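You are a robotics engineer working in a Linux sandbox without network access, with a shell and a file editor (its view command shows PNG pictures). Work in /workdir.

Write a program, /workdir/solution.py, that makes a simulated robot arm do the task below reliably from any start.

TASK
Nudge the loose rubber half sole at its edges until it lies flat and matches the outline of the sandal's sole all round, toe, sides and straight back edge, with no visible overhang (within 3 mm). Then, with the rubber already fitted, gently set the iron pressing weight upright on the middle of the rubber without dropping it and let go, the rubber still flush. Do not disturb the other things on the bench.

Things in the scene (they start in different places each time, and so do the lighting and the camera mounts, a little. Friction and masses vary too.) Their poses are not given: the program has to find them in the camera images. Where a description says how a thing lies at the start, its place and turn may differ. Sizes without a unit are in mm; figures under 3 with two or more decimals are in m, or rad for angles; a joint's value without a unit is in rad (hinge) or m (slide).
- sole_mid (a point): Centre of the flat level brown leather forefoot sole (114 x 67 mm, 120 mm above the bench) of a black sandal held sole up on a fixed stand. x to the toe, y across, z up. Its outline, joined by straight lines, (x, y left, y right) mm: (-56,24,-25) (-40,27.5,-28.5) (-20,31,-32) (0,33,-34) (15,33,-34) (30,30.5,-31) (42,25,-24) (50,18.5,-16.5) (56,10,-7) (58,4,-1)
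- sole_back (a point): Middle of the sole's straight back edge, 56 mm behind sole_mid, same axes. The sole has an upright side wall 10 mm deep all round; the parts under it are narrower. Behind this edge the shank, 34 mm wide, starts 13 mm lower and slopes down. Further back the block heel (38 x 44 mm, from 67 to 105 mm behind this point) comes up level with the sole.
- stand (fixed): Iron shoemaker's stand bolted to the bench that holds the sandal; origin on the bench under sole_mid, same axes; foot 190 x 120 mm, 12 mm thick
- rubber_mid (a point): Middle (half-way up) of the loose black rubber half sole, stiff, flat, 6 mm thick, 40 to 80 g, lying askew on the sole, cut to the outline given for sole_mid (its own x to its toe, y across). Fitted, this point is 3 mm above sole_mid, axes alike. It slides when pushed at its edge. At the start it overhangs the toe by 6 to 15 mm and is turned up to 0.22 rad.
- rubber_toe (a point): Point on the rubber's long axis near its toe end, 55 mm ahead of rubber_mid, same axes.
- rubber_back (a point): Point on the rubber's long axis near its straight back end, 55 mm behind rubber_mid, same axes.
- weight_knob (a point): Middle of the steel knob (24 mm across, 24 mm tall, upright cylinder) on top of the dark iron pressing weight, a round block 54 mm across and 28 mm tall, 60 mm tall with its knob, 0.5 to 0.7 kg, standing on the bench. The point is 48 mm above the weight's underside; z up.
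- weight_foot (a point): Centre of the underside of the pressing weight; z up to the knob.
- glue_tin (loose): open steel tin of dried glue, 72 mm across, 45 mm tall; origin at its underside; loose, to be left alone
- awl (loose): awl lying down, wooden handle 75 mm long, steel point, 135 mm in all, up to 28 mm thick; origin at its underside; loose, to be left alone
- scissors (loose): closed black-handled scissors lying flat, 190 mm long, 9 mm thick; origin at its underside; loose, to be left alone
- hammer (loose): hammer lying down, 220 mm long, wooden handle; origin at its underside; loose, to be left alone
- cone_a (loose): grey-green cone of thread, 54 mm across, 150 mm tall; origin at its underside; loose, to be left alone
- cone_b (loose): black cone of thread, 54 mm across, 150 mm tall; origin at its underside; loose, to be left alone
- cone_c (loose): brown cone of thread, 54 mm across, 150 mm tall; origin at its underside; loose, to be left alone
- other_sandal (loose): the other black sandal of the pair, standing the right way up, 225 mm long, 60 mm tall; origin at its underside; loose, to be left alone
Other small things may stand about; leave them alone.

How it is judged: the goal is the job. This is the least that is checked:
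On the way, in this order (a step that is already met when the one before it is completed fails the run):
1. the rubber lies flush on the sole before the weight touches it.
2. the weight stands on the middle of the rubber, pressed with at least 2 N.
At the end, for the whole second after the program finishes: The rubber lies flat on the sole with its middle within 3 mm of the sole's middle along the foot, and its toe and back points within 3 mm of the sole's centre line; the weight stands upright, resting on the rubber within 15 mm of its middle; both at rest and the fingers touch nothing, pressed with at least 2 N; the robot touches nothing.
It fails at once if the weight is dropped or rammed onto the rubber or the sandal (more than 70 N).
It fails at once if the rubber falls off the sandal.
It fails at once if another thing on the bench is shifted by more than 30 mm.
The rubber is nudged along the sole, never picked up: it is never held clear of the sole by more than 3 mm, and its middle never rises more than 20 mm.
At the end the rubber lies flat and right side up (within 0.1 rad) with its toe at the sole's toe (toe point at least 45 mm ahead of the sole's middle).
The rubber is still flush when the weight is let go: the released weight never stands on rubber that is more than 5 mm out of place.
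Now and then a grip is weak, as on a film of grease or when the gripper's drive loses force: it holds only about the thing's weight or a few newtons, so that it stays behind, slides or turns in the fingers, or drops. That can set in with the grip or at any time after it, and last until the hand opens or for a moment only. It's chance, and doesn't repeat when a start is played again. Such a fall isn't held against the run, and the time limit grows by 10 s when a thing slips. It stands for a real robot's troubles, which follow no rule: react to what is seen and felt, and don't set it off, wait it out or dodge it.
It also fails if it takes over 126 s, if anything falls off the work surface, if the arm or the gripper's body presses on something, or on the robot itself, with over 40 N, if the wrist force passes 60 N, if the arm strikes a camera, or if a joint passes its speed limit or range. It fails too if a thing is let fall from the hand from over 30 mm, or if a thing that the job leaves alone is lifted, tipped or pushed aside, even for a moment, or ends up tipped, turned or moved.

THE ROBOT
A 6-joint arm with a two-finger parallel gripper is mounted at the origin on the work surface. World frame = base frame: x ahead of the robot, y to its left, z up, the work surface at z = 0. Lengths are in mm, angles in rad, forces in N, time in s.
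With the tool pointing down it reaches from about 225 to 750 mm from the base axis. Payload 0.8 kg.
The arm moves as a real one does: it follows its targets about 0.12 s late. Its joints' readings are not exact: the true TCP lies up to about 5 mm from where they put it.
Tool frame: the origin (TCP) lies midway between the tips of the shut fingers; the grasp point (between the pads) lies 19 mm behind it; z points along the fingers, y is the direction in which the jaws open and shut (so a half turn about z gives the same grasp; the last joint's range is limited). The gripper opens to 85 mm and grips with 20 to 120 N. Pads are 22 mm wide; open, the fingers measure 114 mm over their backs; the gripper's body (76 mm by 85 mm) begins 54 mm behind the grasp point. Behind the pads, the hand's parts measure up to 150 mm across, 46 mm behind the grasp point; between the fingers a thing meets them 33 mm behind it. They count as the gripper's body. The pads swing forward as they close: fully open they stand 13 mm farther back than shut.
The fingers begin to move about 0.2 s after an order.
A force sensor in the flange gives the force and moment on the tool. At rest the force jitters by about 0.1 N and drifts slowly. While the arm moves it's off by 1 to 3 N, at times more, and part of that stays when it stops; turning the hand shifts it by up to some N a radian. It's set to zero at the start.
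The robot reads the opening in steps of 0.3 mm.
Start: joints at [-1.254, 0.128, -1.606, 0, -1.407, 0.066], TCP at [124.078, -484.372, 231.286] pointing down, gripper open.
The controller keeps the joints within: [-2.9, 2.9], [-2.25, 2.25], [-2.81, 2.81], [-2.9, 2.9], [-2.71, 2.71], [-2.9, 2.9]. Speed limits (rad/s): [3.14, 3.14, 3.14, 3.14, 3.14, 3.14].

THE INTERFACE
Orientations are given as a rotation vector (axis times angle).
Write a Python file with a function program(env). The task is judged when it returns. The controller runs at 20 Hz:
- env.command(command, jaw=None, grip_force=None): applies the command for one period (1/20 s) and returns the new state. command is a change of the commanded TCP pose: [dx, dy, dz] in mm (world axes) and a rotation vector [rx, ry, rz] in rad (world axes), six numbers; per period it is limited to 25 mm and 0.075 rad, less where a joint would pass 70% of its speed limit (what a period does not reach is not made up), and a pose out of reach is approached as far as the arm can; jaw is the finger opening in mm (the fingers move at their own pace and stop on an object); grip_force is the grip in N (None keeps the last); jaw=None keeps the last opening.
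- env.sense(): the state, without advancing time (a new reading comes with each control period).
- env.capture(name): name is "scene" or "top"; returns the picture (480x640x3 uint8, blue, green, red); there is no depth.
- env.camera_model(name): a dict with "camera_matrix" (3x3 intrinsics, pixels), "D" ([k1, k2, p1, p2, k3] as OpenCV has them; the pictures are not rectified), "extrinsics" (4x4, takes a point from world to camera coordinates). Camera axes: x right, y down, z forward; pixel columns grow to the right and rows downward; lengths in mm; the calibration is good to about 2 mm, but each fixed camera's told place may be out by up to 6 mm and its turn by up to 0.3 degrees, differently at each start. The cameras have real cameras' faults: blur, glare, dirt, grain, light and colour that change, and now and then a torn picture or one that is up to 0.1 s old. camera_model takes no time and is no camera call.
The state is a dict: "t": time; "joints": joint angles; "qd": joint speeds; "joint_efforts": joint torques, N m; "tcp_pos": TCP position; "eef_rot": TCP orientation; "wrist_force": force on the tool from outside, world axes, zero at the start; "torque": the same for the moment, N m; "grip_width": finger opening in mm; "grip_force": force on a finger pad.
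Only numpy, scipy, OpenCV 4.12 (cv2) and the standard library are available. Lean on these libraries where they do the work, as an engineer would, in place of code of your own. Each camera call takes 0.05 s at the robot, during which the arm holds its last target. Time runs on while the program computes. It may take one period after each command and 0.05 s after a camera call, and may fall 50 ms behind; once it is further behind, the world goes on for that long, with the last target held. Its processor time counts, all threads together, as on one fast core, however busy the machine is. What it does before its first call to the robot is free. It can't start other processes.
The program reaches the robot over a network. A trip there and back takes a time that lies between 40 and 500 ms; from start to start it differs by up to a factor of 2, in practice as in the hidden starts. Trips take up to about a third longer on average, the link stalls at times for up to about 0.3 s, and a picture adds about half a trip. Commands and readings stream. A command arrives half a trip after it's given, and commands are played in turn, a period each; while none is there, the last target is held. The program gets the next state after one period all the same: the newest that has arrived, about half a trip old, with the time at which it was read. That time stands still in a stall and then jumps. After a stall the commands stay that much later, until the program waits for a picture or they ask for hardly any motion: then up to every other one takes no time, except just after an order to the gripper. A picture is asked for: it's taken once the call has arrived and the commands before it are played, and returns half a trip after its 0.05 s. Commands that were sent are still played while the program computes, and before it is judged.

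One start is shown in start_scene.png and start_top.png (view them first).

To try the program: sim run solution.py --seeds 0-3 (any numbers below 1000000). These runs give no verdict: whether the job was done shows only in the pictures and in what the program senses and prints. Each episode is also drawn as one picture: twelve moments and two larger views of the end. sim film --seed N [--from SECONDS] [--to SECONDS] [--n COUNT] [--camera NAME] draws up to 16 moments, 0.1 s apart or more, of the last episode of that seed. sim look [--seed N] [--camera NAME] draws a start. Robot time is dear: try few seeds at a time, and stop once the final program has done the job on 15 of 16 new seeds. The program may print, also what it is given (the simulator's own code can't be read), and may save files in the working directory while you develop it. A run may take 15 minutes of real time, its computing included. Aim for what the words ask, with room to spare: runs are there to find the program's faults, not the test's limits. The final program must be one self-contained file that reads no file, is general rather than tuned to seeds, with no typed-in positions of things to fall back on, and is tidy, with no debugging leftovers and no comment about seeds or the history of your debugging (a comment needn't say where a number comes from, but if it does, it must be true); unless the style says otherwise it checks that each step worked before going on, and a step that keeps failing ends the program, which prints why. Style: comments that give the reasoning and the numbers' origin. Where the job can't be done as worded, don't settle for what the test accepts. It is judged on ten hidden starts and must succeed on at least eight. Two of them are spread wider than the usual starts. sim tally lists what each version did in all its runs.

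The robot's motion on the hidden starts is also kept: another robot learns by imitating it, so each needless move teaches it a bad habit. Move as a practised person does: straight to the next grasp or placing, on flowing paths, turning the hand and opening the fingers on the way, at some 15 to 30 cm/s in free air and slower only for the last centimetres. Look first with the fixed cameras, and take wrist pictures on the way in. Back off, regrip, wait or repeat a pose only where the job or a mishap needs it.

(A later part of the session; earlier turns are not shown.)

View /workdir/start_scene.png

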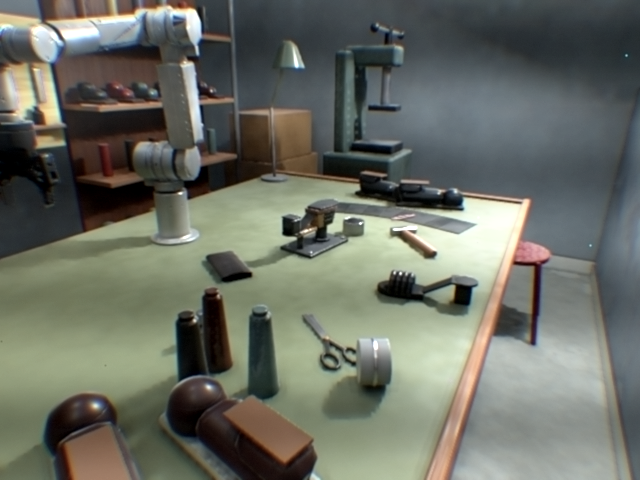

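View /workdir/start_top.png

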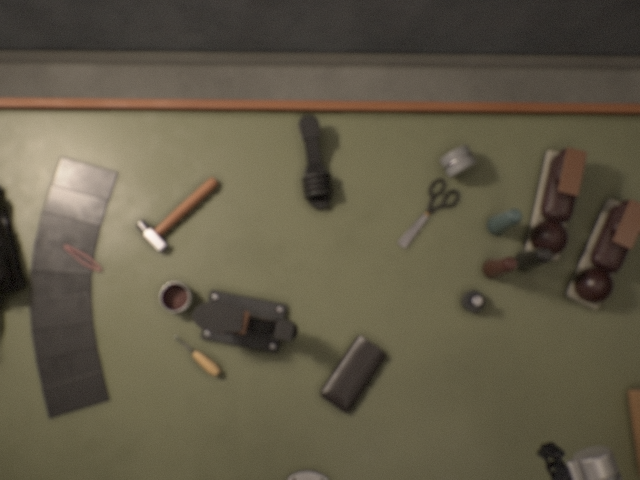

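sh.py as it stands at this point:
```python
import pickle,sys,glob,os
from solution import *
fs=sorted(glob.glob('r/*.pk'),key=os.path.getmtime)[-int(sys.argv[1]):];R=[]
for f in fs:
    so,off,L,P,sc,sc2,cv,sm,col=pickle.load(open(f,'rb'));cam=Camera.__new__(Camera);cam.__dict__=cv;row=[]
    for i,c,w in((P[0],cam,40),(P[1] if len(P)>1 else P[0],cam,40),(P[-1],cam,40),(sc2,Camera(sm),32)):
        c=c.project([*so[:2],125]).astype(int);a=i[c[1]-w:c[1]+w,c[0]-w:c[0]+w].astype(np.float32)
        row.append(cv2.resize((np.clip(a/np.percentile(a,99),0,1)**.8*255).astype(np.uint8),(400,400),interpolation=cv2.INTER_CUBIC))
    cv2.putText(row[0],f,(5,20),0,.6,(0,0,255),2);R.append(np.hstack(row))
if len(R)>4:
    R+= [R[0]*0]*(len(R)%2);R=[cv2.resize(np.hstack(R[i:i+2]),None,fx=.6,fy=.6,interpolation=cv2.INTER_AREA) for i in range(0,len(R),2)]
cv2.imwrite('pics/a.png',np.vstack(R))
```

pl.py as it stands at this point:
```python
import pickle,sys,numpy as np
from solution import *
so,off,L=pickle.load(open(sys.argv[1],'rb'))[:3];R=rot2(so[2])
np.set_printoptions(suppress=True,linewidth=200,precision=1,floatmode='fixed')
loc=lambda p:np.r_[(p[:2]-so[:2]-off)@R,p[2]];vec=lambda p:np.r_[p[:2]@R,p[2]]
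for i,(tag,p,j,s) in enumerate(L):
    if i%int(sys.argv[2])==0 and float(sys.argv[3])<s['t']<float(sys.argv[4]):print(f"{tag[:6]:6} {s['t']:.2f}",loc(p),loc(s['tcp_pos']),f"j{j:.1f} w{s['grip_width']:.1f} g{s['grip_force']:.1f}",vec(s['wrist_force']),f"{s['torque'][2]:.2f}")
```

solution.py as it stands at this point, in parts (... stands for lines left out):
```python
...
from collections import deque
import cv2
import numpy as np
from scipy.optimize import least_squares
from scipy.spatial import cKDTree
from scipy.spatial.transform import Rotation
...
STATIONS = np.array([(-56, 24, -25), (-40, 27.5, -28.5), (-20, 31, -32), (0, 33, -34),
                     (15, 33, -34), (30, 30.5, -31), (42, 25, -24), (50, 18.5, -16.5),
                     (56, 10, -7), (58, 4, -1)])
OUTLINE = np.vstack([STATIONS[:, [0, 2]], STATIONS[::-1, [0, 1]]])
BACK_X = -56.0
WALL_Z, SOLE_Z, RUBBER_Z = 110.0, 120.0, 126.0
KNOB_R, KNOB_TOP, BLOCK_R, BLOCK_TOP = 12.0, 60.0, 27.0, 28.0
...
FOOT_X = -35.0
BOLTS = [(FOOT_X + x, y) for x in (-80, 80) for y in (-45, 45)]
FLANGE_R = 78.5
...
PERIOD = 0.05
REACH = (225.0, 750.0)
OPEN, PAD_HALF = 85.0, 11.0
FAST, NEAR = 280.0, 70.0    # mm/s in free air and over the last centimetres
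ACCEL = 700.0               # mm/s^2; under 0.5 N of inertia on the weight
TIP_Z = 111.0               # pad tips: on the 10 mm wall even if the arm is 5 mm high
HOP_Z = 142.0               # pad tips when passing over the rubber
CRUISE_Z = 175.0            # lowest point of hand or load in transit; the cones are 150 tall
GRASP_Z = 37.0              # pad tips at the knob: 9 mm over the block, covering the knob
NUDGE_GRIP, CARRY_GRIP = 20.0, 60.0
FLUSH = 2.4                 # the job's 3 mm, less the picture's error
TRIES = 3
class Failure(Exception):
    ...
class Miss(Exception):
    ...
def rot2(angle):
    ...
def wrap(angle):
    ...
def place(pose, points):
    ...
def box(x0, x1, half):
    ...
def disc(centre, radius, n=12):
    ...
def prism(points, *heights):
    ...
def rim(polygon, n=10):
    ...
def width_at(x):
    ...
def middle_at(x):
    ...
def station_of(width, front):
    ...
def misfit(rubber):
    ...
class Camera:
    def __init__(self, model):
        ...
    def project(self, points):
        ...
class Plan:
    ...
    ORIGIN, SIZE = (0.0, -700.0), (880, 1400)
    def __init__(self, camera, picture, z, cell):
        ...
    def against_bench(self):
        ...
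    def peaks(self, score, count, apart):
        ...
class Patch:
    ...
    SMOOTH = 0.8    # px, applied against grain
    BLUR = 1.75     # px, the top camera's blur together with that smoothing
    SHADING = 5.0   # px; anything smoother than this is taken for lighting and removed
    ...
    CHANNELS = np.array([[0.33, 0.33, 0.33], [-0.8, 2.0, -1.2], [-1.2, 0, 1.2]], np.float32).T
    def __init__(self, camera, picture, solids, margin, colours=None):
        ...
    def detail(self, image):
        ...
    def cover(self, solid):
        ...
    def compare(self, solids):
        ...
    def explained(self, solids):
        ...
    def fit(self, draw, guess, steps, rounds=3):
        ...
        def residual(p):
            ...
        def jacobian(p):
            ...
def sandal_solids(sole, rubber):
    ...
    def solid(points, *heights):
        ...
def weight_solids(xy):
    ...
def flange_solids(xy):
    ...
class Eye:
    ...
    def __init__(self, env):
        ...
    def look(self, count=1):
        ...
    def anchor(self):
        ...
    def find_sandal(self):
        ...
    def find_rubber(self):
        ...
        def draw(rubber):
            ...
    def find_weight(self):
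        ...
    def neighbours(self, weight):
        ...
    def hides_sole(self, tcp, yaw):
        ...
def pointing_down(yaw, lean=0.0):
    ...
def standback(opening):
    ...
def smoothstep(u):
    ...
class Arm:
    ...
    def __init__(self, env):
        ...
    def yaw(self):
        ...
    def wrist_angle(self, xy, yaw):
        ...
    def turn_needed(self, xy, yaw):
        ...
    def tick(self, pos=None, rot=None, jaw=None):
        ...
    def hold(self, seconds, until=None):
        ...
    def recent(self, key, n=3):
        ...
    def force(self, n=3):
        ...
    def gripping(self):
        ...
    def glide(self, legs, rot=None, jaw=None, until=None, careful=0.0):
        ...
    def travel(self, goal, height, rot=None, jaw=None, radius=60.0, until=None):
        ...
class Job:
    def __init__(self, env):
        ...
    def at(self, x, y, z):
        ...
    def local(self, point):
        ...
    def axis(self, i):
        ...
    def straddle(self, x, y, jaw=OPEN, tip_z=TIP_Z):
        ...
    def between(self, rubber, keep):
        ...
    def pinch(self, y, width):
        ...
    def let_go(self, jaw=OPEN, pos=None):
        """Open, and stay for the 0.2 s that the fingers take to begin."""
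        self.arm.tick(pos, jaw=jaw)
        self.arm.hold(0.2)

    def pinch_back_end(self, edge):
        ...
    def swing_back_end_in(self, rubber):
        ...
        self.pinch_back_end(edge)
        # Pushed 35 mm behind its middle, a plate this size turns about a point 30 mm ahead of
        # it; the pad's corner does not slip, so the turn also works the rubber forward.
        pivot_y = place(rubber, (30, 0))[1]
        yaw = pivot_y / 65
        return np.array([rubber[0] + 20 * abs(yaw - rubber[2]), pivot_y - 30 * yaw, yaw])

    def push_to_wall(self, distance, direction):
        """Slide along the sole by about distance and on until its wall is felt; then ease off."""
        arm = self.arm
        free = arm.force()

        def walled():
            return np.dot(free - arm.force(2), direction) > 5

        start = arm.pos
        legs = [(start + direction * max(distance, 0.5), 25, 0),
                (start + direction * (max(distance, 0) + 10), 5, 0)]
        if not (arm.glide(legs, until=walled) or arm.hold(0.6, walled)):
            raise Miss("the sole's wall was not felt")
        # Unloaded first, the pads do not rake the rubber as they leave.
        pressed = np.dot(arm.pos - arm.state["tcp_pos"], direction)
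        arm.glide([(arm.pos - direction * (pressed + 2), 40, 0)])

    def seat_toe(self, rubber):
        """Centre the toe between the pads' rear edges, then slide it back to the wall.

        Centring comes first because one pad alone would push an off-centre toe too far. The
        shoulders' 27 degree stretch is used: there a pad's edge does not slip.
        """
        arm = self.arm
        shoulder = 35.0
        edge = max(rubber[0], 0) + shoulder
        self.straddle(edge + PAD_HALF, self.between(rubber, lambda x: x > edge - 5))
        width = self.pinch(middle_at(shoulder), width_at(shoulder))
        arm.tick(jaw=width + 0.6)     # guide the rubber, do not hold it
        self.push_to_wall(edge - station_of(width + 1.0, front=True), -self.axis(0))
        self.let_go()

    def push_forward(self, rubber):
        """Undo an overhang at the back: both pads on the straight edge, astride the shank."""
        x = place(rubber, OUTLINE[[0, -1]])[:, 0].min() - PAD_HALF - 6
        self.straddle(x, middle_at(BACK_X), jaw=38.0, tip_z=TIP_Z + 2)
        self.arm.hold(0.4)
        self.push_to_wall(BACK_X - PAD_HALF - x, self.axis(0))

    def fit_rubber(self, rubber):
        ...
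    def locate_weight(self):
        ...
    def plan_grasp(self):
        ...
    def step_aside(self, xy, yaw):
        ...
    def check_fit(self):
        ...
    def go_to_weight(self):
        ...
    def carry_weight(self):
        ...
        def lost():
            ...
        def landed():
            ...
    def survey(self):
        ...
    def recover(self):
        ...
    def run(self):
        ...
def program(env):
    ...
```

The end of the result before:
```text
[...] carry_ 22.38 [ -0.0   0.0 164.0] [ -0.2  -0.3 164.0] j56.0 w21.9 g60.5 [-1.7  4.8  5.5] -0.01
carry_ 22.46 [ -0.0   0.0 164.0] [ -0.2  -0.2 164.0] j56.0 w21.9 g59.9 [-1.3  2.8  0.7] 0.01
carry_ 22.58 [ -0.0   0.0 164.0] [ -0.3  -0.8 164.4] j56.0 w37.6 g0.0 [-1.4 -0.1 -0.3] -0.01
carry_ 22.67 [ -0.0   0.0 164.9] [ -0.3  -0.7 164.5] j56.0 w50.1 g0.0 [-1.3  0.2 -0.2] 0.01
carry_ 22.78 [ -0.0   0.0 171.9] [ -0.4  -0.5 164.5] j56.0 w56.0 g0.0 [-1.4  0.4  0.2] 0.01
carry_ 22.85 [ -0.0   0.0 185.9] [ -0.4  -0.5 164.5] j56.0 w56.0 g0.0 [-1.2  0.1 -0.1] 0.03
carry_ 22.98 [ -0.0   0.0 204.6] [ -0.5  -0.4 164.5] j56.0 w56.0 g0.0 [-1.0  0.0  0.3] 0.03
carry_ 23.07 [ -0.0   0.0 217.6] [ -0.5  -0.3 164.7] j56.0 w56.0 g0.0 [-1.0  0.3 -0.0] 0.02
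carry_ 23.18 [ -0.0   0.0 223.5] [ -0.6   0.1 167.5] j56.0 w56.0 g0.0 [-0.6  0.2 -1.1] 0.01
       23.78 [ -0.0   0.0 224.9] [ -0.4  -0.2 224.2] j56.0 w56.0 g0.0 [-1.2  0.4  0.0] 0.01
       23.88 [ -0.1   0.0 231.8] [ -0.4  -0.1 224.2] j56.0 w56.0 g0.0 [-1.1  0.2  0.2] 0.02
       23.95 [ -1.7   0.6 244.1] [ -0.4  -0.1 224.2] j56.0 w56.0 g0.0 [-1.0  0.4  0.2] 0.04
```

```bash
cd /workdir; python3 - <<'E'
s=open('solution.py').read()
def rep(a,b):
    global s
    assert a in s,a
    s=s.replace(a,b)
rep("""        width = self.pinch(middle_at(shoulder), width_at(shoulder))
        arm.tick(jaw=width + 0.6)     # guide the rubber, do not hold it
        self.push_to_wall(edge - station_of(width + 1.0, front=True), -self.axis(0))
""","""        # Pinched, rubber and fingers give about 3 mm. Opening by that much leaves the pads as
        # mere guides; gripped rubber would drag on the sole hard enough to pass for the wall.
        gap = self.pinch(middle_at(shoulder), width_at(shoulder)) + 3.3
        arm.tick(jaw=gap)
        arm.hold(0.1)
        self.push_to_wall(edge - station_of(gap, front=True), -self.axis(0), free)
""")
rep("""        self.straddle(edge + PAD_HALF, self.between(rubber, lambda x: x > edge - 5))
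""","""        self.straddle(edge + PAD_HALF, self.between(rubber, lambda x: x > edge - 5))
        free = arm.force(6)
""")
rep("""    def push_to_wall(self, distance, direction):
        \"\"\"Slide along the sole by about distance and on until its wall is felt; then ease off.\"\"\"
        arm = self.arm
        free = arm.force()

        def walled():
            return np.dot(free - arm.force(2), direction) > 5
""","""    def push_to_wall(self, distance, direction, free):
        \"\"\"Slide along the sole by about distance and on until its wall is felt; then ease off.

        free is the wrist force with nothing touched. The rubber takes under 1 N to slide and
        the sensor strays by up to 3 N, so 5 N is the wall.
        \"\"\"
        arm = self.arm

        def walled():
            under_way = arm.state["grip_force"] < 10    # not a reading from the pinch before
            return under_way and np.dot(free - arm.force(2), direction) > 5
""")
rep("""        self.arm.hold(0.4)
        self.push_to_wall(BACK_X - PAD_HALF - x, self.axis(0))""","""        self.push_to_wall(BACK_X - PAD_HALF - x, self.axis(0), self.arm.force(6))""")
rep("""        self.arm.hold(0.2)

""","""        self.arm.hold(0.15)

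""")
open('solution.py','w').write(s)
E
cat solution.py tail.py > dev.py; sim run dev.py --seeds 0-3; python3 sh.py 4; python3 pl.py r/580_225.pk 2 9.6 13; echo;  python3 pl.py r/617_-82.pk 2 8.9 12.8
```

View /workdir/pics/a.png

```text
seed 0: ran (30.45 s, 1.4 s of it while the program computed)
  peaks (forces smoothed over 0.04 s; joint_speed as a share of its limit): {'wrist_N': 19.61, 'joint_speed': 0.29}
  printed:
      0.0 find_sandal [ 9.77 -3.75 -0.06] 
      0.0 find_weight [441.04 393.09] 
      7.1 pinch 56.724000000000004 off [0. 0.] tcp [-46.01  -0.32] F [-0.53  0.91 -1.4 ]
      7.3 swing_back_end_in [10.3  -2.96 -0.08] off [0.05 0.18] tcp [-46.07  -0.51] F [-1.49  0.57 -0.39]
     10.1 pinch 49.764 off [0.05 0.18] tcp [55.86 -0.08] F [ 0.91 -2.17  2.93]
     11.9 push_to_wall  off [0.05 0.18] tcp [46.82  0.19] F [ 3.32  6.71 -0.98]
     14.3 pinch 56.376000000000005 off [0.05 0.18] tcp [-47.36  -0.47] F [ 1.68 -0.44 -1.03]
     14.5 plan_grasp [-1.71  0.  ] off [0.05 0.21] tcp [-47.35  -0.51] F [ 0.71 -0.8  -1.28]
     16.8 find_rubber [-1.17 -0.01 -0.03] 
     24.0 carry_weight  off [0.05 0.21] tcp [-0.71  0.29] F [ 1.55 -0.62 -1.22]
    DONE 24.0333
    sole [580.09 225.75   1.43] ring [ 3.08  4.55 -0.  ] offw [-0.2   0.08]
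    r/580_225.pk
seed 1: ran (29.13 s, 1.82 s of it while the program computed)
  peaks (forces smoothed over 0.04 s; joint_speed as a share of its limit): {'wrist_N': 18.85, 'joint_speed': 0.31}
  printed:
      0.0 find_sandal [ 8.74  5.15 -0.15] 
      0.0 find_weight [571.53 268.35] 
      6.6 pinch 58.116 off [0. 0.] tcp [-44.41  -0.72] F [ 0.91 -0.21 -1.91]
      6.8 swing_back_end_in [11.95  0.35  0.01] off [-1.85 -0.22] tcp [-42.56  -0.5 ] F [ 1.6  -0.28 -3.22]
      9.6 pinch 49.764 off [-1.85 -0.22] tcp [57.28 -0.19] F [-0.45 -1.11  3.39]
     11.4 push_to_wall  off [-1.85 -0.22] tcp [46.13  0.13] F [-2.09  7.42  4.36]
     13.7 pinch 56.376000000000005 off [-1.85 -0.22] tcp [-47.32  -0.51] F [ 0.43  0.02 -1.45]
     13.9 plan_grasp [-1.89  0.  ] off [-1.85 -0.23] tcp [-47.32  -0.51] F [-0.15  0.23 -1.49]
     16.9 find_rubber [ 1.16  1.06 -0.01] 
     23.4 carry_weight  off [-1.85 -0.23] tcp [-0.36  0.62] F [-1.85 -0.58 -0.66]
    DONE 23.4
    sole [617.49 -82.8    1.77] ring [-3.42 11.03 -0.  ] offw [ 0.6  -1.77]
    r/617_-82.pk
seed 2: ran (37.18 s, 2.0 s of it while the program computed)
  peaks (forces smoothed over 0.04 s; joint_speed as a share of its limit): {'wrist_N': 18.18, 'joint_speed': 0.31}
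  printed:
      0.0 find_sandal [ 9.56  2.95 -0.2 ] 
      0.0 find_weight [483.91 371.87] 
      6.6 pinch 58.812000000000005 off [0. 0.] tcp [-41.81  -2.11] F [ 3.5  -1.15 -0.94]
      6.8 swing_back_end_in [12.65 -1.65 -0.05] off [-1.36 -1.61] tcp [-40.45  -0.49] F [ 4.43 -1.66 -3.4 ]
    Trying again: the jaws met nothing where the sole should be.
     11.7 step_aside [625.63 193.73 175.  ] off [-1.36 -1.61] tcp [58.5  -0.13] F [-0.44 -1.22 -0.23]
     12.9 find_rubber [ 2.67  0.33 -0.04] 
     12.9 find_rubber [ 2.43  0.27 -0.04] 
     12.9 find_weight [483.74 371.32] 
     17.2 pinch 51.504 off [-1.36 -1.61] tcp [48.14 -0.31] F [-1.55 -2.49  2.47]
     18.7 push_to_wall  off [-1.36 -1.61] tcp [45.07 -0.06] F [3.18 5.52 0.57]
     21.1 pinch 56.376000000000005 off [-1.36 -1.61] tcp [-47.5   -0.48] F [-1.27 -0.49 -1.47]
     21.3 plan_grasp [-1.57  0.25] off [-1.36 -1.59] tcp [-47.49  -0.51] F [-2.7  -0.64 -0.69]
     24.1 find_rubber [-0.27 -0.33 -0.03] 
     31.5 carry_weight  off [-1.36 -1.59] tcp [-3.29 -0.71] F [-0.12 -0.3  -0.76]
    DONE 31.5167
    sole [620.99  76.91   1.23] ring [6.94 2.45 0.  ] offw [ 1.04 -1.81]
    r/620_76.pk
seed 3: ran (29.17 s, 1.51 s of it while the program computed)
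  peaks (forces smoothed over 0.04 s; joint_speed as a share of its limit): {'wrist_N': 14.9, 'joint_speed': 0.33}
  printed:
      0.0 find_sandal [ 7.78 -7.48 -0.12] 
      0.0 find_weight [536.79 439.72] 
      6.5 pinch 57.071999999999996 off [0. 0.] tcp [-46.2   -1.45] F [ 2.46 -0.64 -0.49]
      6.7 swing_back_end_in [ 8.78 -5.97 -0.17] off [-0.9  -0.95] tcp [-45.29  -0.49] F [ 2.52 -1.5  -0.94]
      9.4 pinch 46.980000000000004 off [-0.9  -0.95] tcp [54.37 -0.09] F [-1.02 -0.88  1.87]
     11.1 push_to_wall  off [-0.9  -0.95] tcp [48.54 -0.08] F [ 3.06  5.47 -0.15]
     13.5 pinch 56.724000000000004 off [-0.9  -0.95] tcp [-47.34  -0.51] F [-0.57 -0.35 -1.67]
     13.7 plan_grasp [-1.77  0.  ] off [-0.9  -0.96] tcp [-47.33  -0.51] F [-1.78 -0.34 -1.09]
     16.5 find_rubber [-0.91 -0.04  0.02] 
     23.8 carry_weight  off [-0.9  -0.96] tcp [-0.67  0.16] F [ 0.09 -0.56 -1.35]
    DONE 23.775
    sole [562.2   94.14   1.2 ] ring [-0.36 -3.    0.  ] offw [ 0.56 -1.18]
    r/562_94.pk
seed 0 drawn, picture: /workdir/pics/film_21_0.png
seed 1 drawn, picture: /workdir/pics/film_21_1.png
seed 2 drawn, picture: /workdir/pics/film_21_2.png
seed 3 drawn, picture: /workdir/pics/film_21_3.png
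4 run
pinch  9.64 [ 56.3   0.0 106.2] [ 55.8   0.0 104.8] j42.3 w67.2 g0.0 [-0.9 -2.1 -0.3] 0.00
pinch  9.72 [ 56.3   0.0 106.2] [ 55.7   0.3 105.3] j42.3 w62.6 g0.2 [-0.8 -2.1 -0.3] 0.01
pinch  9.84 [ 56.3   0.0 106.2] [ 55.8   0.1 106.2] j42.3 w58.1 g0.2 [-0.6 -2.3  0.4] 0.01
pinch  9.94 [ 56.3   0.0 106.2] [ 55.9  -0.0 106.4] j42.3 w53.6 g0.3 [-0.4 -2.3  0.6] 0.02
pinch  10.04 [ 56.3   0.0 106.2] [ 55.9  -0.1 107.1] j42.3 w50.1 g17.8 [-1.8 -1.1  2.3] -0.01
pinch  10.11 [ 56.3  -0.0 106.2] [ 55.9  -0.1 107.2] j42.3 w49.8 g17.3 [-2.4 -0.9  3.6] -0.01
       10.24 [ 56.3  -0.0 106.2] [ 55.9  -0.1 107.2] j53.1 w49.8 g17.3 [-2.7 -1.3  3.7] -0.00
push_t 10.30 [ 55.6  -0.0 106.2] [ 55.9  -0.1 107.2] j53.1 w49.8 g17.3 [-2.7 -1.2  3.6] -0.01
push_t 10.44 [ 53.1  -0.0 106.2] [ 55.9  -0.1 107.2] j53.1 w49.8 g17.3 [-2.5 -1.2  3.7] -0.01
push_t 10.53 [ 50.6  -0.0 106.2] [ 55.9  -0.1 107.2] j53.1 w49.8 g17.3 [-2.7 -1.2  3.5] -0.01
push_t 10.62 [ 48.9  -0.0 106.2] [ 55.9  -0.1 107.2] j53.1 w49.8 g17.3 [-2.7 -0.8  3.8] -0.03
push_t 10.73 [ 48.4  -0.0 106.2] [ 56.2  -0.2 107.0] j53.1 w52.9 g0.8 [ 0.0 -1.2  0.6] -0.01
push_t 10.83 [ 47.9  -0.0 106.2] [ 56.0  -0.1 106.4] j53.1 w52.9 g1.3 [ 1.5 -1.7  2.4] 0.01
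push_t 10.93 [ 47.4  -0.0 106.2] [ 54.0   0.2 106.4] j53.1 w52.9 g1.2 [ 1.2 -1.8  1.4] 0.02
push_t 11.04 [ 46.9  -0.0 106.2] [ 50.6   0.4 106.4] j53.1 w52.9 g1.2 [ 1.0 -1.8  1.8] -0.00
push_t 11.14 [ 46.4  -0.0 106.2] [ 49.0   0.3 106.4] j53.1 w52.9 g1.1 [ 0.8 -0.8  1.6] 0.00
push_t 11.24 [ 45.9  -0.0 106.2] [ 48.2   0.1 106.4] j53.1 w52.9 g1.1 [ 1.1 -1.2  0.9] -0.01
push_t 11.31 [ 45.4  -0.0 106.2] [ 47.8   0.1 106.4] j53.1 w52.9 g1.1 [ 0.9 -1.0  1.1] 0.01
push_t 11.43 [ 44.9  -0.0 106.2] [ 47.2   0.1 106.4] j53.1 w52.9 g1.5 [ 2.3 -1.0  0.8] -0.03
push_t 11.53 [ 44.4  -0.0 106.2] [ 47.1   0.1 106.5] j53.1 w52.9 g2.0 [ 3.4 -1.0  0.7] -0.03
push_t 11.62 [ 43.9  -0.0 106.2] [ 47.0   0.1 106.5] j53.1 w52.9 g2.5 [ 5.0 -1.1  0.2] -0.03
push_t 11.73 [ 44.5  -0.0 106.2] [ 46.9   0.1 106.5] j53.1 w53.2 g3.0 [ 6.2 -2.0 -0.5] 0.01
push_t 11.84 [ 48.3  -0.0 106.2] [ 46.8   0.1 106.5] j53.1 w53.2 g3.4 [ 7.1 -2.1 -0.9] 0.05
let_go 11.94 [ 48.9  -0.0 106.2] [ 46.8   0.2 106.6] j85.0 w53.2 g3.8 [ 8.5 -2.7 -1.3] 0.06
let_go 12.03 [ 48.9  -0.0 106.2] [ 46.8   0.2 106.6] j85.0 w53.2 g4.1 [ 8.7 -2.8 -1.9] 0.08
       12.11 [ 48.0  -0.0 106.1] [ 46.7   0.2 106.6] j85.0 w53.2 g4.3 [ 9.2 -3.2 -1.9] 0.10
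       12.24 [ 41.1  -0.1 105.5] [ 46.9   0.2 106.5] j85.0 w53.2 g3.0 [ 3.9 -2.3 -1.1] 0.12
       12.32 [ 27.6  -0.1 104.3] [ 47.0   0.1 106.5] j85.0 w53.2 g2.1 [ 1.8 -0.4  0.4] 0.10
       12.44 [ 12.6  -0.2 103.1] [ 47.0   0.0 106.4] j85.0 w53.2 g1.7 [0.4 0.7 1.2] 0.05
       12.52 [ -2.3  -0.3 101.8] [ 46.9  -0.2 106.4] j85.0 w62.6 g0.0 [ 0.1 -1.9 -0.3] 0.01
       12.58 [-17.3  -0.4 100.5] [ 46.7  -0.4 106.3] j85.0 w72.0 g0.0 [ 0.7 -2.0 -0.1] 0.01
       12.72 [-32.2  -0.5  99.3] [ 37.7  -0.3 105.1] j85.0 w84.9 g0.0 [ 0.3 -1.5  0.1] 0.01
       12.83 [-43.1  -0.5  98.3] [ 22.5  -0.2 104.0] j85.0 w84.9 g0.0 [-0.3 -1.1  0.4] -0.01
       12.94 [-46.9  -0.5  98.0] [  6.0  -0.5 103.0] j85.0 w84.9 g0.0 [-0.6 -1.8 -0.3] -0.01

pinch  8.96 [ 57.9   0.1 106.2] [ 57.4   0.2 103.7] j49.0 w71.0 g0.0 [ 0.5  0.4 -0.5] -0.01
pinch  9.04 [ 57.9   0.1 106.2] [ 57.4   0.2 104.8] j44.5 w67.2 g0.0 [ 0.0 -0.2 -0.7] 0.01
pinch  9.14 [ 57.9   0.1 106.2] [ 57.4   0.1 105.9] j42.3 w62.6 g0.0 [-0.0 -0.1  0.2] 0.01
pinch  9.24 [ 57.9   0.1 106.2] [ 57.4   0.1 106.5] j42.3 w58.1 g0.0 [ 0.2 -0.1  0.1] 0.00
pinch  9.35 [ 57.9   0.1 106.2] [ 57.5  -0.1 106.7] j42.3 w53.6 g0.4 [ 0.3 -0.4  0.6] -0.01
pinch  9.43 [ 57.9   0.1 106.2] [ 57.4  -0.2 107.3] j42.3 w50.1 g17.7 [-0.7  0.6  3.3] 0.01
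pinch  9.56 [ 57.9   0.0 106.2] [ 57.3  -0.2 107.4] j42.3 w49.8 g17.6 [-1.2  0.6  3.6] 0.01
       9.65 [ 57.9   0.0 106.2] [ 57.3  -0.2 107.4] j53.1 w49.8 g17.6 [-1.2  0.7  3.4] -0.02
push_t 9.76 [ 57.2   0.0 106.2] [ 57.3  -0.2 107.4] j53.1 w49.8 g17.6 [-1.2  0.9  3.5] -0.00
push_t 9.86 [ 54.7   0.0 106.2] [ 57.3  -0.2 107.4] j53.1 w49.8 g17.6 [-1.0  0.8  3.5] 0.01
push_t 9.95 [ 52.2   0.0 106.2] [ 57.3  -0.2 107.4] j53.1 w49.8 g17.6 [-1.1  0.9  3.5] -0.00
push_t 10.06 [ 49.7   0.0 106.2] [ 57.3  -0.2 107.4] j53.1 w50.5 g4.8 [ 0.2 -1.0  0.2] 0.01
push_t 10.15 [ 48.8   0.0 106.2] [ 57.5  -0.0 106.8] j53.1 w52.9 g1.5 [ 1.0 -1.1  3.3] 0.02
push_t 10.22 [ 48.3   0.0 106.2] [ 57.1  -0.1 106.5] j53.1 w53.2 g2.0 [ 2.8 -0.1  3.8] -0.01
push_t 10.32 [ 47.8   0.0 106.2] [ 54.9  -0.2 106.5] j53.1 w53.2 g2.0 [ 2.5 -0.1  4.3] 0.00
push_t 10.41 [ 47.3   0.0 106.2] [ 52.3  -0.3 106.5] j53.1 w53.2 g2.0 [ 2.6 -0.2  3.9] -0.00
push_t 10.55 [ 46.8   0.0 106.2] [ 49.2  -0.1 106.5] j53.1 w53.2 g1.9 [ 2.8 -0.3  3.4] 0.00
push_t 10.65 [ 46.3   0.0 106.2] [ 48.3  -0.1 106.5] j53.1 w53.2 g1.9 [ 2.8 -0.4  3.4] 0.01
push_t 10.76 [ 45.8   0.0 106.2] [ 47.6   0.0 106.5] j53.1 w53.2 g1.9 [ 2.6 -0.2  3.1] -0.00
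push_t 10.86 [ 45.3   0.0 106.2] [ 47.0   0.0 106.5] j53.1 w53.2 g1.9 [ 2.9 -0.7  3.6] 0.02
push_t 10.94 [ 44.8   0.0 106.2] [ 46.6   0.1 106.5] j53.1 w53.2 g2.1 [ 3.3 -0.4  3.5] -0.01
push_t 11.03 [ 44.3   0.0 106.2] [ 46.4   0.1 106.5] j53.1 w53.2 g2.4 [ 4.3 -0.4  3.5] -0.04
push_t 11.14 [ 43.8   0.0 106.2] [ 46.2   0.1 106.5] j53.1 w53.2 g3.1 [6.0 0.0 3.7] -0.05
push_t 11.22 [ 44.4   0.0 106.2] [ 46.2   0.1 106.5] j53.1 w53.2 g3.3 [6.6 0.3 4.3] -0.06
push_t 11.35 [ 47.9   0.0 106.2] [ 46.2   0.1 106.5] j53.1 w53.2 g3.7 [7.7 0.5 4.3] -0.09
let_go 11.43 [ 48.2   0.0 106.2] [ 46.1   0.1 106.5] j85.0 w53.2 g4.0 [8.5 1.0 4.7] -0.10
let_go 11.56 [ 48.2   0.0 106.2] [ 46.0   0.1 106.4] j85.0 w53.2 g4.6 [9.1 0.9 5.2] -0.10
       11.63 [ 47.3   0.0 106.1] [ 46.1   0.1 106.5] j85.0 w53.2 g4.3 [7.7 1.2 4.9] -0.07
       11.75 [ 40.4  -0.0 105.5] [ 46.2   0.1 106.4] j85.0 w53.2 g3.0 [2.3 0.5 3.6] -0.02
       11.82 [ 26.9  -0.1 104.3] [ 46.2   0.1 106.4] j85.0 w53.2 g2.7 [1.1 0.3 3.1] -0.01
       11.94 [ 11.9  -0.2 103.1] [ 46.3   0.3 106.2] j85.0 w57.8 g0.0 [-0.3 -0.2  0.1] 0.02
       12.04 [ -3.0  -0.3 101.8] [ 46.1   0.6 105.9] j85.0 w72.0 g0.0 [ 0.2 -0.6  0.2] -0.00
       12.16 [-18.0  -0.3 100.5] [ 39.8   0.3 105.6] j85.0 w84.9 g0.0 [ 1.2 -0.6 -0.4] 0.00
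       12.23 [-32.8  -0.4  99.2] [ 30.8  -0.1 105.1] j85.0 w84.9 g0.0 [1.7 0.2 0.5] 0.00
       12.36 [-43.4  -0.5  98.3] [ 11.9  -0.2 103.4] j85.0 w84.9 g0.0 [ 0.3 -0.2 -0.1] -0.01
       12.46 [-47.0  -0.5  98.0] [ -3.4  -0.1 102.0] j85.0 w84.9 g0.0 [ 0.7 -0.2  0.7] 0.01
pinch  12.53 [-47.0  -0.5  98.8] [-14.7  -0.2 101.1] j82.8 w84.9 g0.0 [0.2 0.1 0.4] 0.01
pinch  12.65 [-47.0  -0.5 100.3] [-31.7  -0.3  99.7] j78.2 w84.9 g0.0 [ 0.2 -0.2  0.7] -0.01
pinch  12.73 [-47.0  -0.5 101.8] [-41.3  -0.3  98.8] j73.8 w84.9 g0.0 [-0.5  0.1  0.9] -0.00
```

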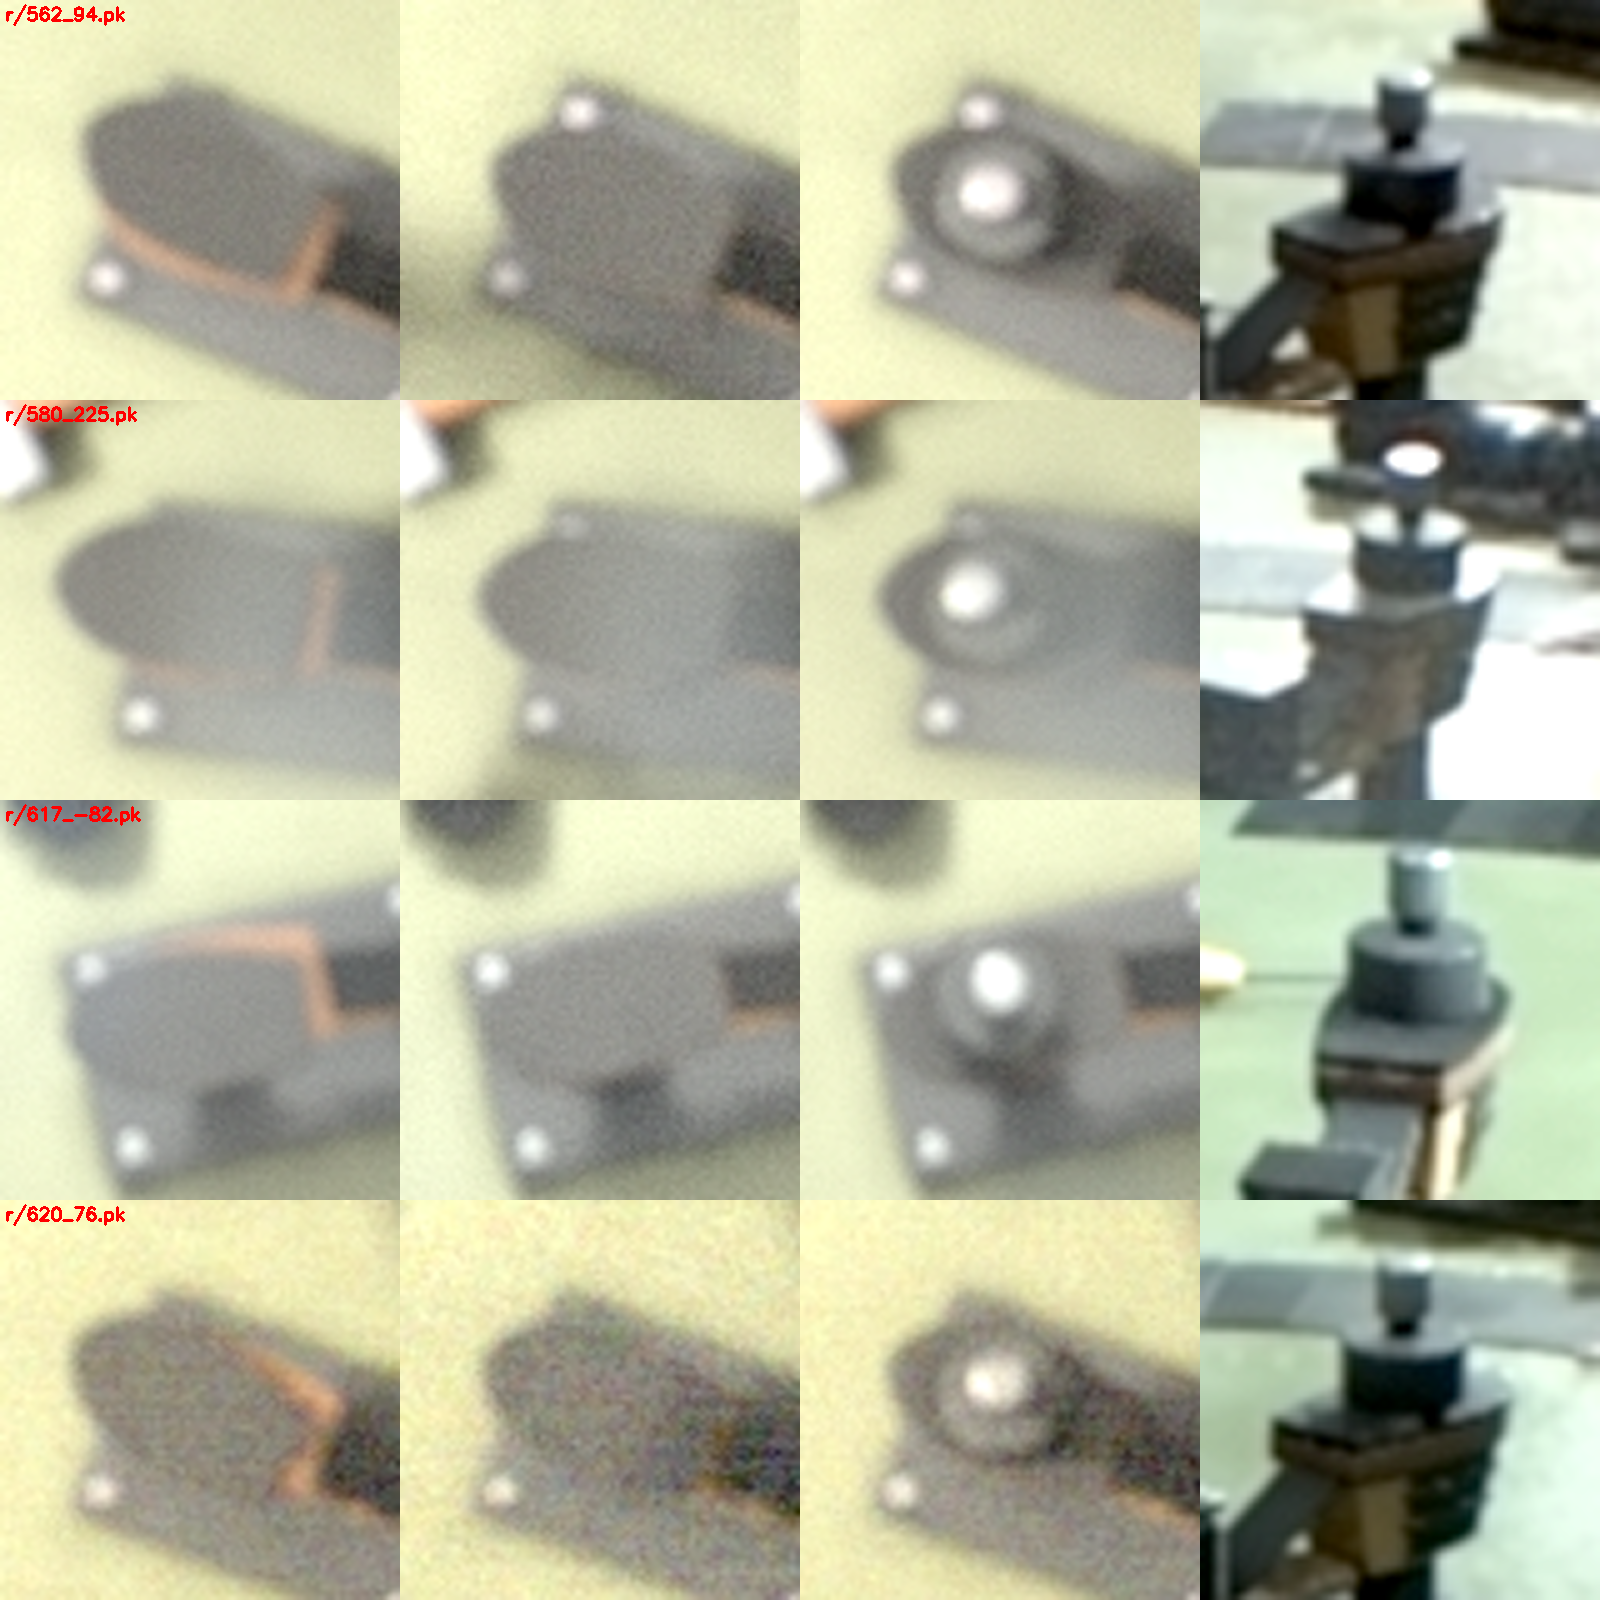

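```bash
cd /workdir; python3 pl.py r/620_76.pk 2 8.6 12;  python3 pl.py r/562_94.pk 2 8.4 10; python3 pl.py r/562_94.pk 3 1 8.4
```

```text
pinch  8.68 [ 58.7   0.0 105.8] [ 58.1  -2.2 100.5] j58.0 w80.7 g0.0 [-0.8 -0.2 -0.1] 0.01
pinch  8.81 [ 58.7   0.0 106.2] [ 58.2  -0.9 102.7] j53.5 w74.8 g0.0 [-1.5 -0.7 -0.0] -0.01
pinch  8.89 [ 58.7   0.0 106.2] [ 58.3  -0.4 103.9] j49.0 w71.7 g0.0 [-0.6 -0.1  0.0] 0.02
pinch  9.01 [ 58.7   0.0 106.2] [ 58.1   0.1 104.8] j44.5 w65.8 g0.0 [-0.7  0.1 -0.1] 0.02
pinch  9.11 [ 58.7   0.0 106.2] [ 58.1   0.3 105.5] j42.3 w61.2 g0.3 [-0.4 -0.2  0.1] 0.03
pinch  9.21 [ 58.7   0.0 106.2] [ 58.3  -0.1 106.3] j42.3 w56.7 g0.3 [-0.9 -0.9  0.0] 0.04
pinch  9.30 [ 58.7   0.0 106.2] [ 58.3  -0.2 106.6] j42.3 w53.2 g4.7 [-1.1 -0.5  2.2] 0.04
pinch  9.40 [ 58.7  -0.0 106.2] [ 58.2  -0.2 107.2] j42.3 w50.5 g17.7 [-1.9  0.8  3.1] 0.03
pinch  9.50 [ 58.7  -0.1 106.2] [ 58.3  -0.1 107.1] j42.3 w47.0 g0.1 [-0.8  1.5 -0.8] 0.02
pinch  9.61 [ 58.7  -0.1 106.2] [ 58.3  -0.1 107.1] j42.3 w42.5 g0.2 [-0.8  0.3 -0.0] 0.02
pinch  9.62 [ 58.7  -0.1 106.2] [ 58.3  -0.1 107.1] j42.3 w42.5 g0.2 [-0.9  0.4 -0.3] 0.01
pinch  9.81 [ 58.7  -0.1 106.2] [ 58.4  -0.2 107.1] j42.3 w42.5 g0.1 [-0.8  0.4 -0.0] -0.01
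pinch  9.90 [ 58.7  -0.1 106.2] [ 58.4  -0.2 107.0] j42.3 w42.5 g0.1 [-0.9  0.4 -0.1] 0.03
pinch  9.99 [ 58.7  -0.1 106.2] [ 58.4  -0.2 106.8] j42.3 w42.5 g0.1 [-1.0  0.2 -0.1] 0.02
pinch  10.11 [ 58.7  -0.1 106.2] [ 58.4  -0.2 106.7] j42.3 w42.5 g0.1 [-1.0  0.2 -0.4] 0.00
pinch  10.20 [ 58.7  -0.1 106.2] [ 58.5  -0.2 106.7] j42.3 w42.5 g0.1 [-1.1  0.2 -0.1] 0.02
pinch  10.31 [ 58.7  -0.1 106.2] [ 58.5  -0.1 106.6] j42.3 w42.5 g0.1 [-1.0  0.1 -0.3] 0.01
pinch  10.36 [ 58.7  -0.1 106.2] [ 58.5  -0.2 106.6] j42.3 w42.5 g0.1 [-1.1 -0.1 -0.3] 0.02
pinch  10.51 [ 58.7  -0.1 106.2] [ 58.5  -0.1 106.6] j42.3 w42.5 g0.1 [-1.1  0.0 -0.2] 0.01
pinch  10.60 [ 58.7  -0.1 106.2] [ 58.5  -0.1 106.6] j42.3 w42.5 g0.1 [-1.2  0.3 -0.2] 0.02
pinch  10.69 [ 58.7  -0.1 106.2] [ 58.5  -0.2 106.6] j42.3 w42.5 g0.1 [-1.1 -0.1 -0.1] 0.02
pinch  10.80 [ 58.7  -0.1 106.2] [ 58.5  -0.1 106.6] j42.3 w42.5 g0.1 [-1.1  0.1 -0.1] 0.02
pinch  10.88 [ 58.7  -0.1 106.2] [ 58.5  -0.1 106.6] j42.3 w42.5 g0.1 [-1.3  0.2 -0.4] 0.01
pinch  10.96 [ 58.7  -0.1 106.2] [ 58.5  -0.1 106.6] j42.3 w42.5 g0.1 [-1.2 -0.1 -0.5] 0.02
pinch  11.07 [ 58.7  -0.1 106.2] [ 58.5  -0.1 106.6] j42.3 w42.5 g0.1 [-1.3  0.1 -0.3] 0.02
pinch  11.21 [ 58.7  -0.1 106.2] [ 58.5  -0.1 106.6] j42.3 w42.5 g0.1 [-1.3 -0.1 -0.2] 0.03
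pinch  11.31 [ 58.7  -0.1 106.2] [ 58.5  -0.2 106.6] j42.3 w42.5 g0.1 [-1.2 -0.0 -0.0] 0.02
pinch  11.36 [ 58.7  -0.1 106.2] [ 58.5  -0.1 106.6] j42.3 w42.5 g0.1 [-1.3  0.1 -0.3] 0.01
pinch  11.51 [ 58.7  -0.1 106.2] [ 58.5  -0.1 106.6] j42.3 w42.5 g0.1 [-1.2  0.1 -0.2] 0.01
let_go 11.57 [ 58.7  -0.1 106.2] [ 58.5  -0.1 106.6] j85.0 w42.5 g0.1 [-1.3 -0.1 -0.3] 0.01
let_go 11.71 [ 58.7  -0.1 106.2] [ 58.5  -0.1 106.6] j85.0 w42.5 g0.1 [-1.2 -0.1 -0.2] 0.02
recove 11.78 [ 58.7  -0.1 107.1] [ 58.5  -0.2 106.6] j85.0 w42.5 g0.1 [-1.1 -0.1 -0.3] 0.02
recove 11.91 [ 58.7  -0.1 114.0] [ 58.5  -0.1 106.6] j85.0 w42.5 g0.1 [-1.0  0.0 -0.4] 0.03
recove 11.98 [ 58.7  -0.1 128.0] [ 58.5  -0.2 106.6] j85.0 w42.5 g0.1 [-1.2 -0.0 -0.3] 0.01
pinch  8.43 [ 54.8   0.1 104.2] [54.0 -6.1 98.8] j64.8 w84.9 g0.0 [-0.9 -0.8 -0.6] 0.02
pinch  8.56 [ 54.8   0.1 105.3] [ 54.2  -4.5 100.4] j60.2 w80.7 g0.0 [-0.4 -1.0 -1.3] 0.00
pinch  8.63 [ 54.8   0.1 106.2] [ 54.4  -2.8 101.8] j55.8 w77.6 g0.0 [-0.4 -0.4 -0.9] 0.02
pinch  8.73 [ 54.8   0.1 106.2] [ 54.5  -0.9 103.5] j51.2 w73.4 g0.0 [-0.2 -0.1 -0.9] -0.00
pinch  8.85 [ 54.8   0.1 106.2] [ 54.6  -0.3 104.8] j46.8 w67.5 g0.2 [-0.3 -0.8 -0.3] 0.01
pinch  8.94 [ 54.8   0.1 106.2] [ 54.3   0.1 105.4] j42.3 w63.3 g0.2 [ 0.0 -1.4 -0.2] 0.01
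pinch  9.03 [ 54.8   0.1 106.2] [ 54.2   0.2 105.9] j42.3 w59.9 g0.2 [ 0.1 -1.3 -0.6] 0.02
pinch  9.13 [ 54.8   0.1 106.2] [ 54.3   0.1 106.2] j42.3 w55.3 g0.2 [-0.3 -1.5 -0.6] 0.02
pinch  9.24 [ 54.8   0.1 106.2] [ 54.4  -0.0 106.4] j42.3 w50.1 g3.1 [-0.6 -0.9  1.3] 0.01
pinch  9.36 [ 54.8   0.0 106.2] [ 54.4  -0.1 107.0] j42.3 w47.0 g17.8 [-1.1  0.6  1.9] -0.00
pinch  9.43 [ 54.8   0.0 106.2] [ 54.4  -0.1 107.0] j42.3 w47.0 g17.7 [-1.2  0.7  1.9] 0.01
       9.54 [ 54.8   0.0 106.2] [ 54.4  -0.1 107.0] j50.3 w47.0 g17.7 [-1.3  0.6  1.6] -0.00
push_t 9.66 [ 54.0   0.0 106.2] [ 54.4  -0.1 107.0] j50.3 w47.0 g17.7 [-1.2  0.5  1.9] 0.02
push_t 9.75 [ 51.8   0.0 106.2] [ 54.4  -0.1 107.0] j50.3 w47.0 g17.7 [-1.2  0.4  2.0] 0.01
push_t 9.86 [ 51.2   0.0 106.2] [ 54.4  -0.1 107.0] j50.3 w47.0 g17.7 [-1.4  0.8  1.8] 0.00
push_t 9.96 [ 50.7   0.0 106.2] [ 54.4  -0.1 106.9] j50.3 w49.8 g0.3 [-0.7  0.2 -1.0] 0.01
stradd 1.95 [-696.7  196.7  230.8] [-697.6  196.9  230.9] j85.0 w85.3 g0.0 [-0.2  0.0  0.1] -0.00
stradd 2.10 [-684.3  192.9  229.4] [-697.6  196.9  230.9] j85.0 w85.3 g0.0 [-0.3  0.2 -0.0] 0.01
stradd 2.26 [-656.8  184.6  226.5] [-697.5  196.9  231.1] j85.0 w85.3 g0.0 [ 0.2  0.1 -0.4] 0.00
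stradd 2.39 [-617.6  172.7  222.4] [-693.6  195.7  230.8] j85.0 w84.9 g0.0 [-1.6  0.8  0.5] 0.01
stradd 2.53 [-577.6  160.6  218.2] [-676.8  190.6  228.9] j85.0 w84.9 g0.0 [-1.5  0.5  0.1] 0.01
stradd 2.71 [-537.6  148.5  214.0] [-638.5  178.8  225.1] j85.0 w84.9 g0.0 [-0.6 -0.1 -1.0] -0.00
stradd 2.85 [-497.6  136.4  209.8] [-600.9  167.4  221.3] j85.0 w84.9 g0.0 [-0.3 -0.8 -0.4] -0.01
stradd 3.00 [-457.6  124.3  205.5] [-560.8  155.3  217.1] j85.0 w84.9 g0.0 [-0.9  0.6 -1.3] 0.01
stradd 3.16 [-417.6  112.2  201.3] [-518.6  142.6  212.6] j85.0 w84.9 g0.0 [-0.6  0.8 -1.4] -0.00
stradd 3.31 [-377.6  100.1  197.1] [-478.6  130.5  208.4] j85.0 w84.9 g0.0 [-1.3 -0.5 -0.1] 0.01
stradd 3.44 [-337.6   88.0  192.9] [-443.1  119.8  204.6] j85.0 w84.9 g0.0 [-1.0  0.9 -0.2] -0.01
stradd 3.59 [-297.6   75.9  188.7] [-403.2  107.8  200.6] j85.0 w84.9 g0.0 [-0.5  0.0  0.2] -0.00
stradd 3.73 [-257.6   63.8  184.4] [-365.4   96.7  196.7] j85.0 w84.9 g0.0 [-0.6 -0.4  0.5] -0.01
stradd 3.89 [-217.6   51.7  180.2] [-323.2   84.6  191.8] j85.0 w84.9 g0.0 [-0.3 -0.0 -0.5] 0.02
stradd 4.05 [-177.6   39.6  176.0] [-281.1   71.9  187.4] j85.0 w84.9 g0.0 [-1.1 -0.1  0.1] 0.02
stradd 4.17 [-137.6   27.5  171.8] [-250.1   62.5  184.2] j85.0 w84.9 g0.0 [-0.2 -0.7 -0.9] -0.02
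stradd 4.35 [-98.1  15.6 167.6] [-201.3   47.8  179.1] j85.0 w84.9 g0.0 [-1.6 -0.7 -1.1] 0.00
stradd 4.51 [-68.9   6.7 162.8] [-159.2   35.1  174.7] j85.0 w84.9 g0.0 [-0.2 -0.1 -1.2] 0.00
stradd 4.66 [-51.4   1.4 148.7] [-119.3   23.0  170.5] j85.0 w84.9 g0.0 [-0.6 -1.0 -0.1] -0.00
stradd 4.80 [-45.2  -0.4 127.2] [-85.3  12.6 166.7] j85.0 w84.9 g0.0 [ 0.3 -0.3 -1.9] -0.01
stradd 4.92 [-45.0  -0.5 113.7] [-64.1   6.4 160.5] j85.0 w84.9 g0.0 [-0.2 -1.1 -1.1] 0.01
stradd 5.08 [-45.0  -0.5 103.2] [-48.8   1.3 142.8] j85.0 w84.9 g0.0 [-0.8 -1.0 -0.4] 0.01
stradd 5.24 [-45.0  -0.5  98.0] [-45.6  -0.3 122.1] j85.0 w84.9 g0.0 [-0.9 -1.0 -0.1] -0.01
pinch  5.39 [-45.0  -0.2 100.3] [-45.5  -0.5 110.5] j78.2 w84.9 g0.0 [-0.7 -0.6  0.0] 0.01
pinch  5.53 [-45.0   0.3 102.4] [-45.4  -0.7 101.5] j71.5 w84.9 g0.0 [-0.3 -0.4 -0.9] 0.00
pinch  5.69 [-45.0   0.5 104.2] [-45.6  -0.4  98.9] j64.8 w84.9 g0.0 [-0.7 -0.6 -0.9] 0.00
pinch  5.83 [-45.0   0.5 105.8] [-45.9   0.1 100.4] j58.0 w80.0 g0.0 [-0.8 -1.1 -0.7] 0.02
pinch  6.01 [-45.0   0.5 105.9] [-45.6   0.3 103.4] j51.2 w71.7 g0.0 [-0.4 -0.1 -0.9] 0.01
pinch  6.16 [-45.0   0.5 105.9] [-45.4   0.3 105.3] j44.5 w65.1 g0.0 [-0.5 -0.6 -0.5] -0.00
pinch  6.30 [-45.0   0.5 105.9] [-45.3  -0.4 106.5] j43.8 w58.5 g2.9 [-0.3 -7.1  1.9] -0.06
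pinch  6.45 [-45.0   0.3 105.9] [-45.3  -0.5 106.9] j43.8 w57.1 g22.3 [ 0.2 -2.4 -0.7] -0.04
let_go 6.61 [-45.0   0.3 105.9] [-45.3  -0.5 106.9] j85.0 w57.1 g22.4 [-0.5 -2.9 -1.0] -0.05
stradd 6.74 [-45.0   0.3 109.4] [-45.3  -0.5 106.9] j85.0 w57.1 g22.5 [-1.1 -3.4 -0.7] -0.04
stradd 6.90 [-43.1   0.1 123.5] [-45.3  -0.5 106.9] j85.0 w57.1 g22.5 [-1.8 -3.8 -0.8] -0.07
stradd 7.03 [-31.0  -0.7 129.0] [-45.2   1.0 106.4] j85.0 w71.3 g0.0 [-1.1 -0.5 -0.7] 0.01
stradd 7.20 [ -5.1  -2.5 129.0] [-45.5   1.8 114.1] j85.0 w84.9 g0.0 [-1.0 -0.7 -1.0] 0.00
stradd 7.32 [ 28.3  -4.7 129.0] [-41.3  -0.0 125.3] j85.0 w84.9 g0.0 [-1.4 -0.1 -0.3] 0.02
stradd 7.47 [ 47.5  -6.0 127.9] [-26.3  -1.7 130.6] j85.0 w84.9 g0.0 [-1.1 -0.8 -0.2] 0.03
stradd 7.65 [ 54.5  -6.5 118.4] [  9.6  -3.7 129.8] j85.0 w84.9 g0.0 [-1.1 -0.6 -0.1] 0.01
stradd 7.81 [ 54.8  -6.5 108.1] [ 38.8  -5.4 129.2] j85.0 w84.9 g0.0 [-1.7 -0.7 -0.2] 0.01
stradd 7.96 [54.8 -6.5 98.7] [ 51.8  -6.0 124.4] j85.0 w84.9 g0.0 [-0.4 -0.1  0.1] 0.00
pinch  8.08 [54.8 -5.5 99.6] [ 54.6  -6.8 116.1] j80.5 w84.9 g0.0 [-0.3 -0.8 -0.2] 0.01
pinch  8.24 [ 54.8  -2.0 101.8] [ 54.5  -6.8 105.0] j73.8 w84.9 g0.0 [-0.7 -0.3 -0.6] 0.02
pinch  8.38 [ 54.8   0.1 103.7] [54.1 -6.3 98.9] j67.0 w84.9 g0.0 [-0.9 -0.6 -0.6] 0.01
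```

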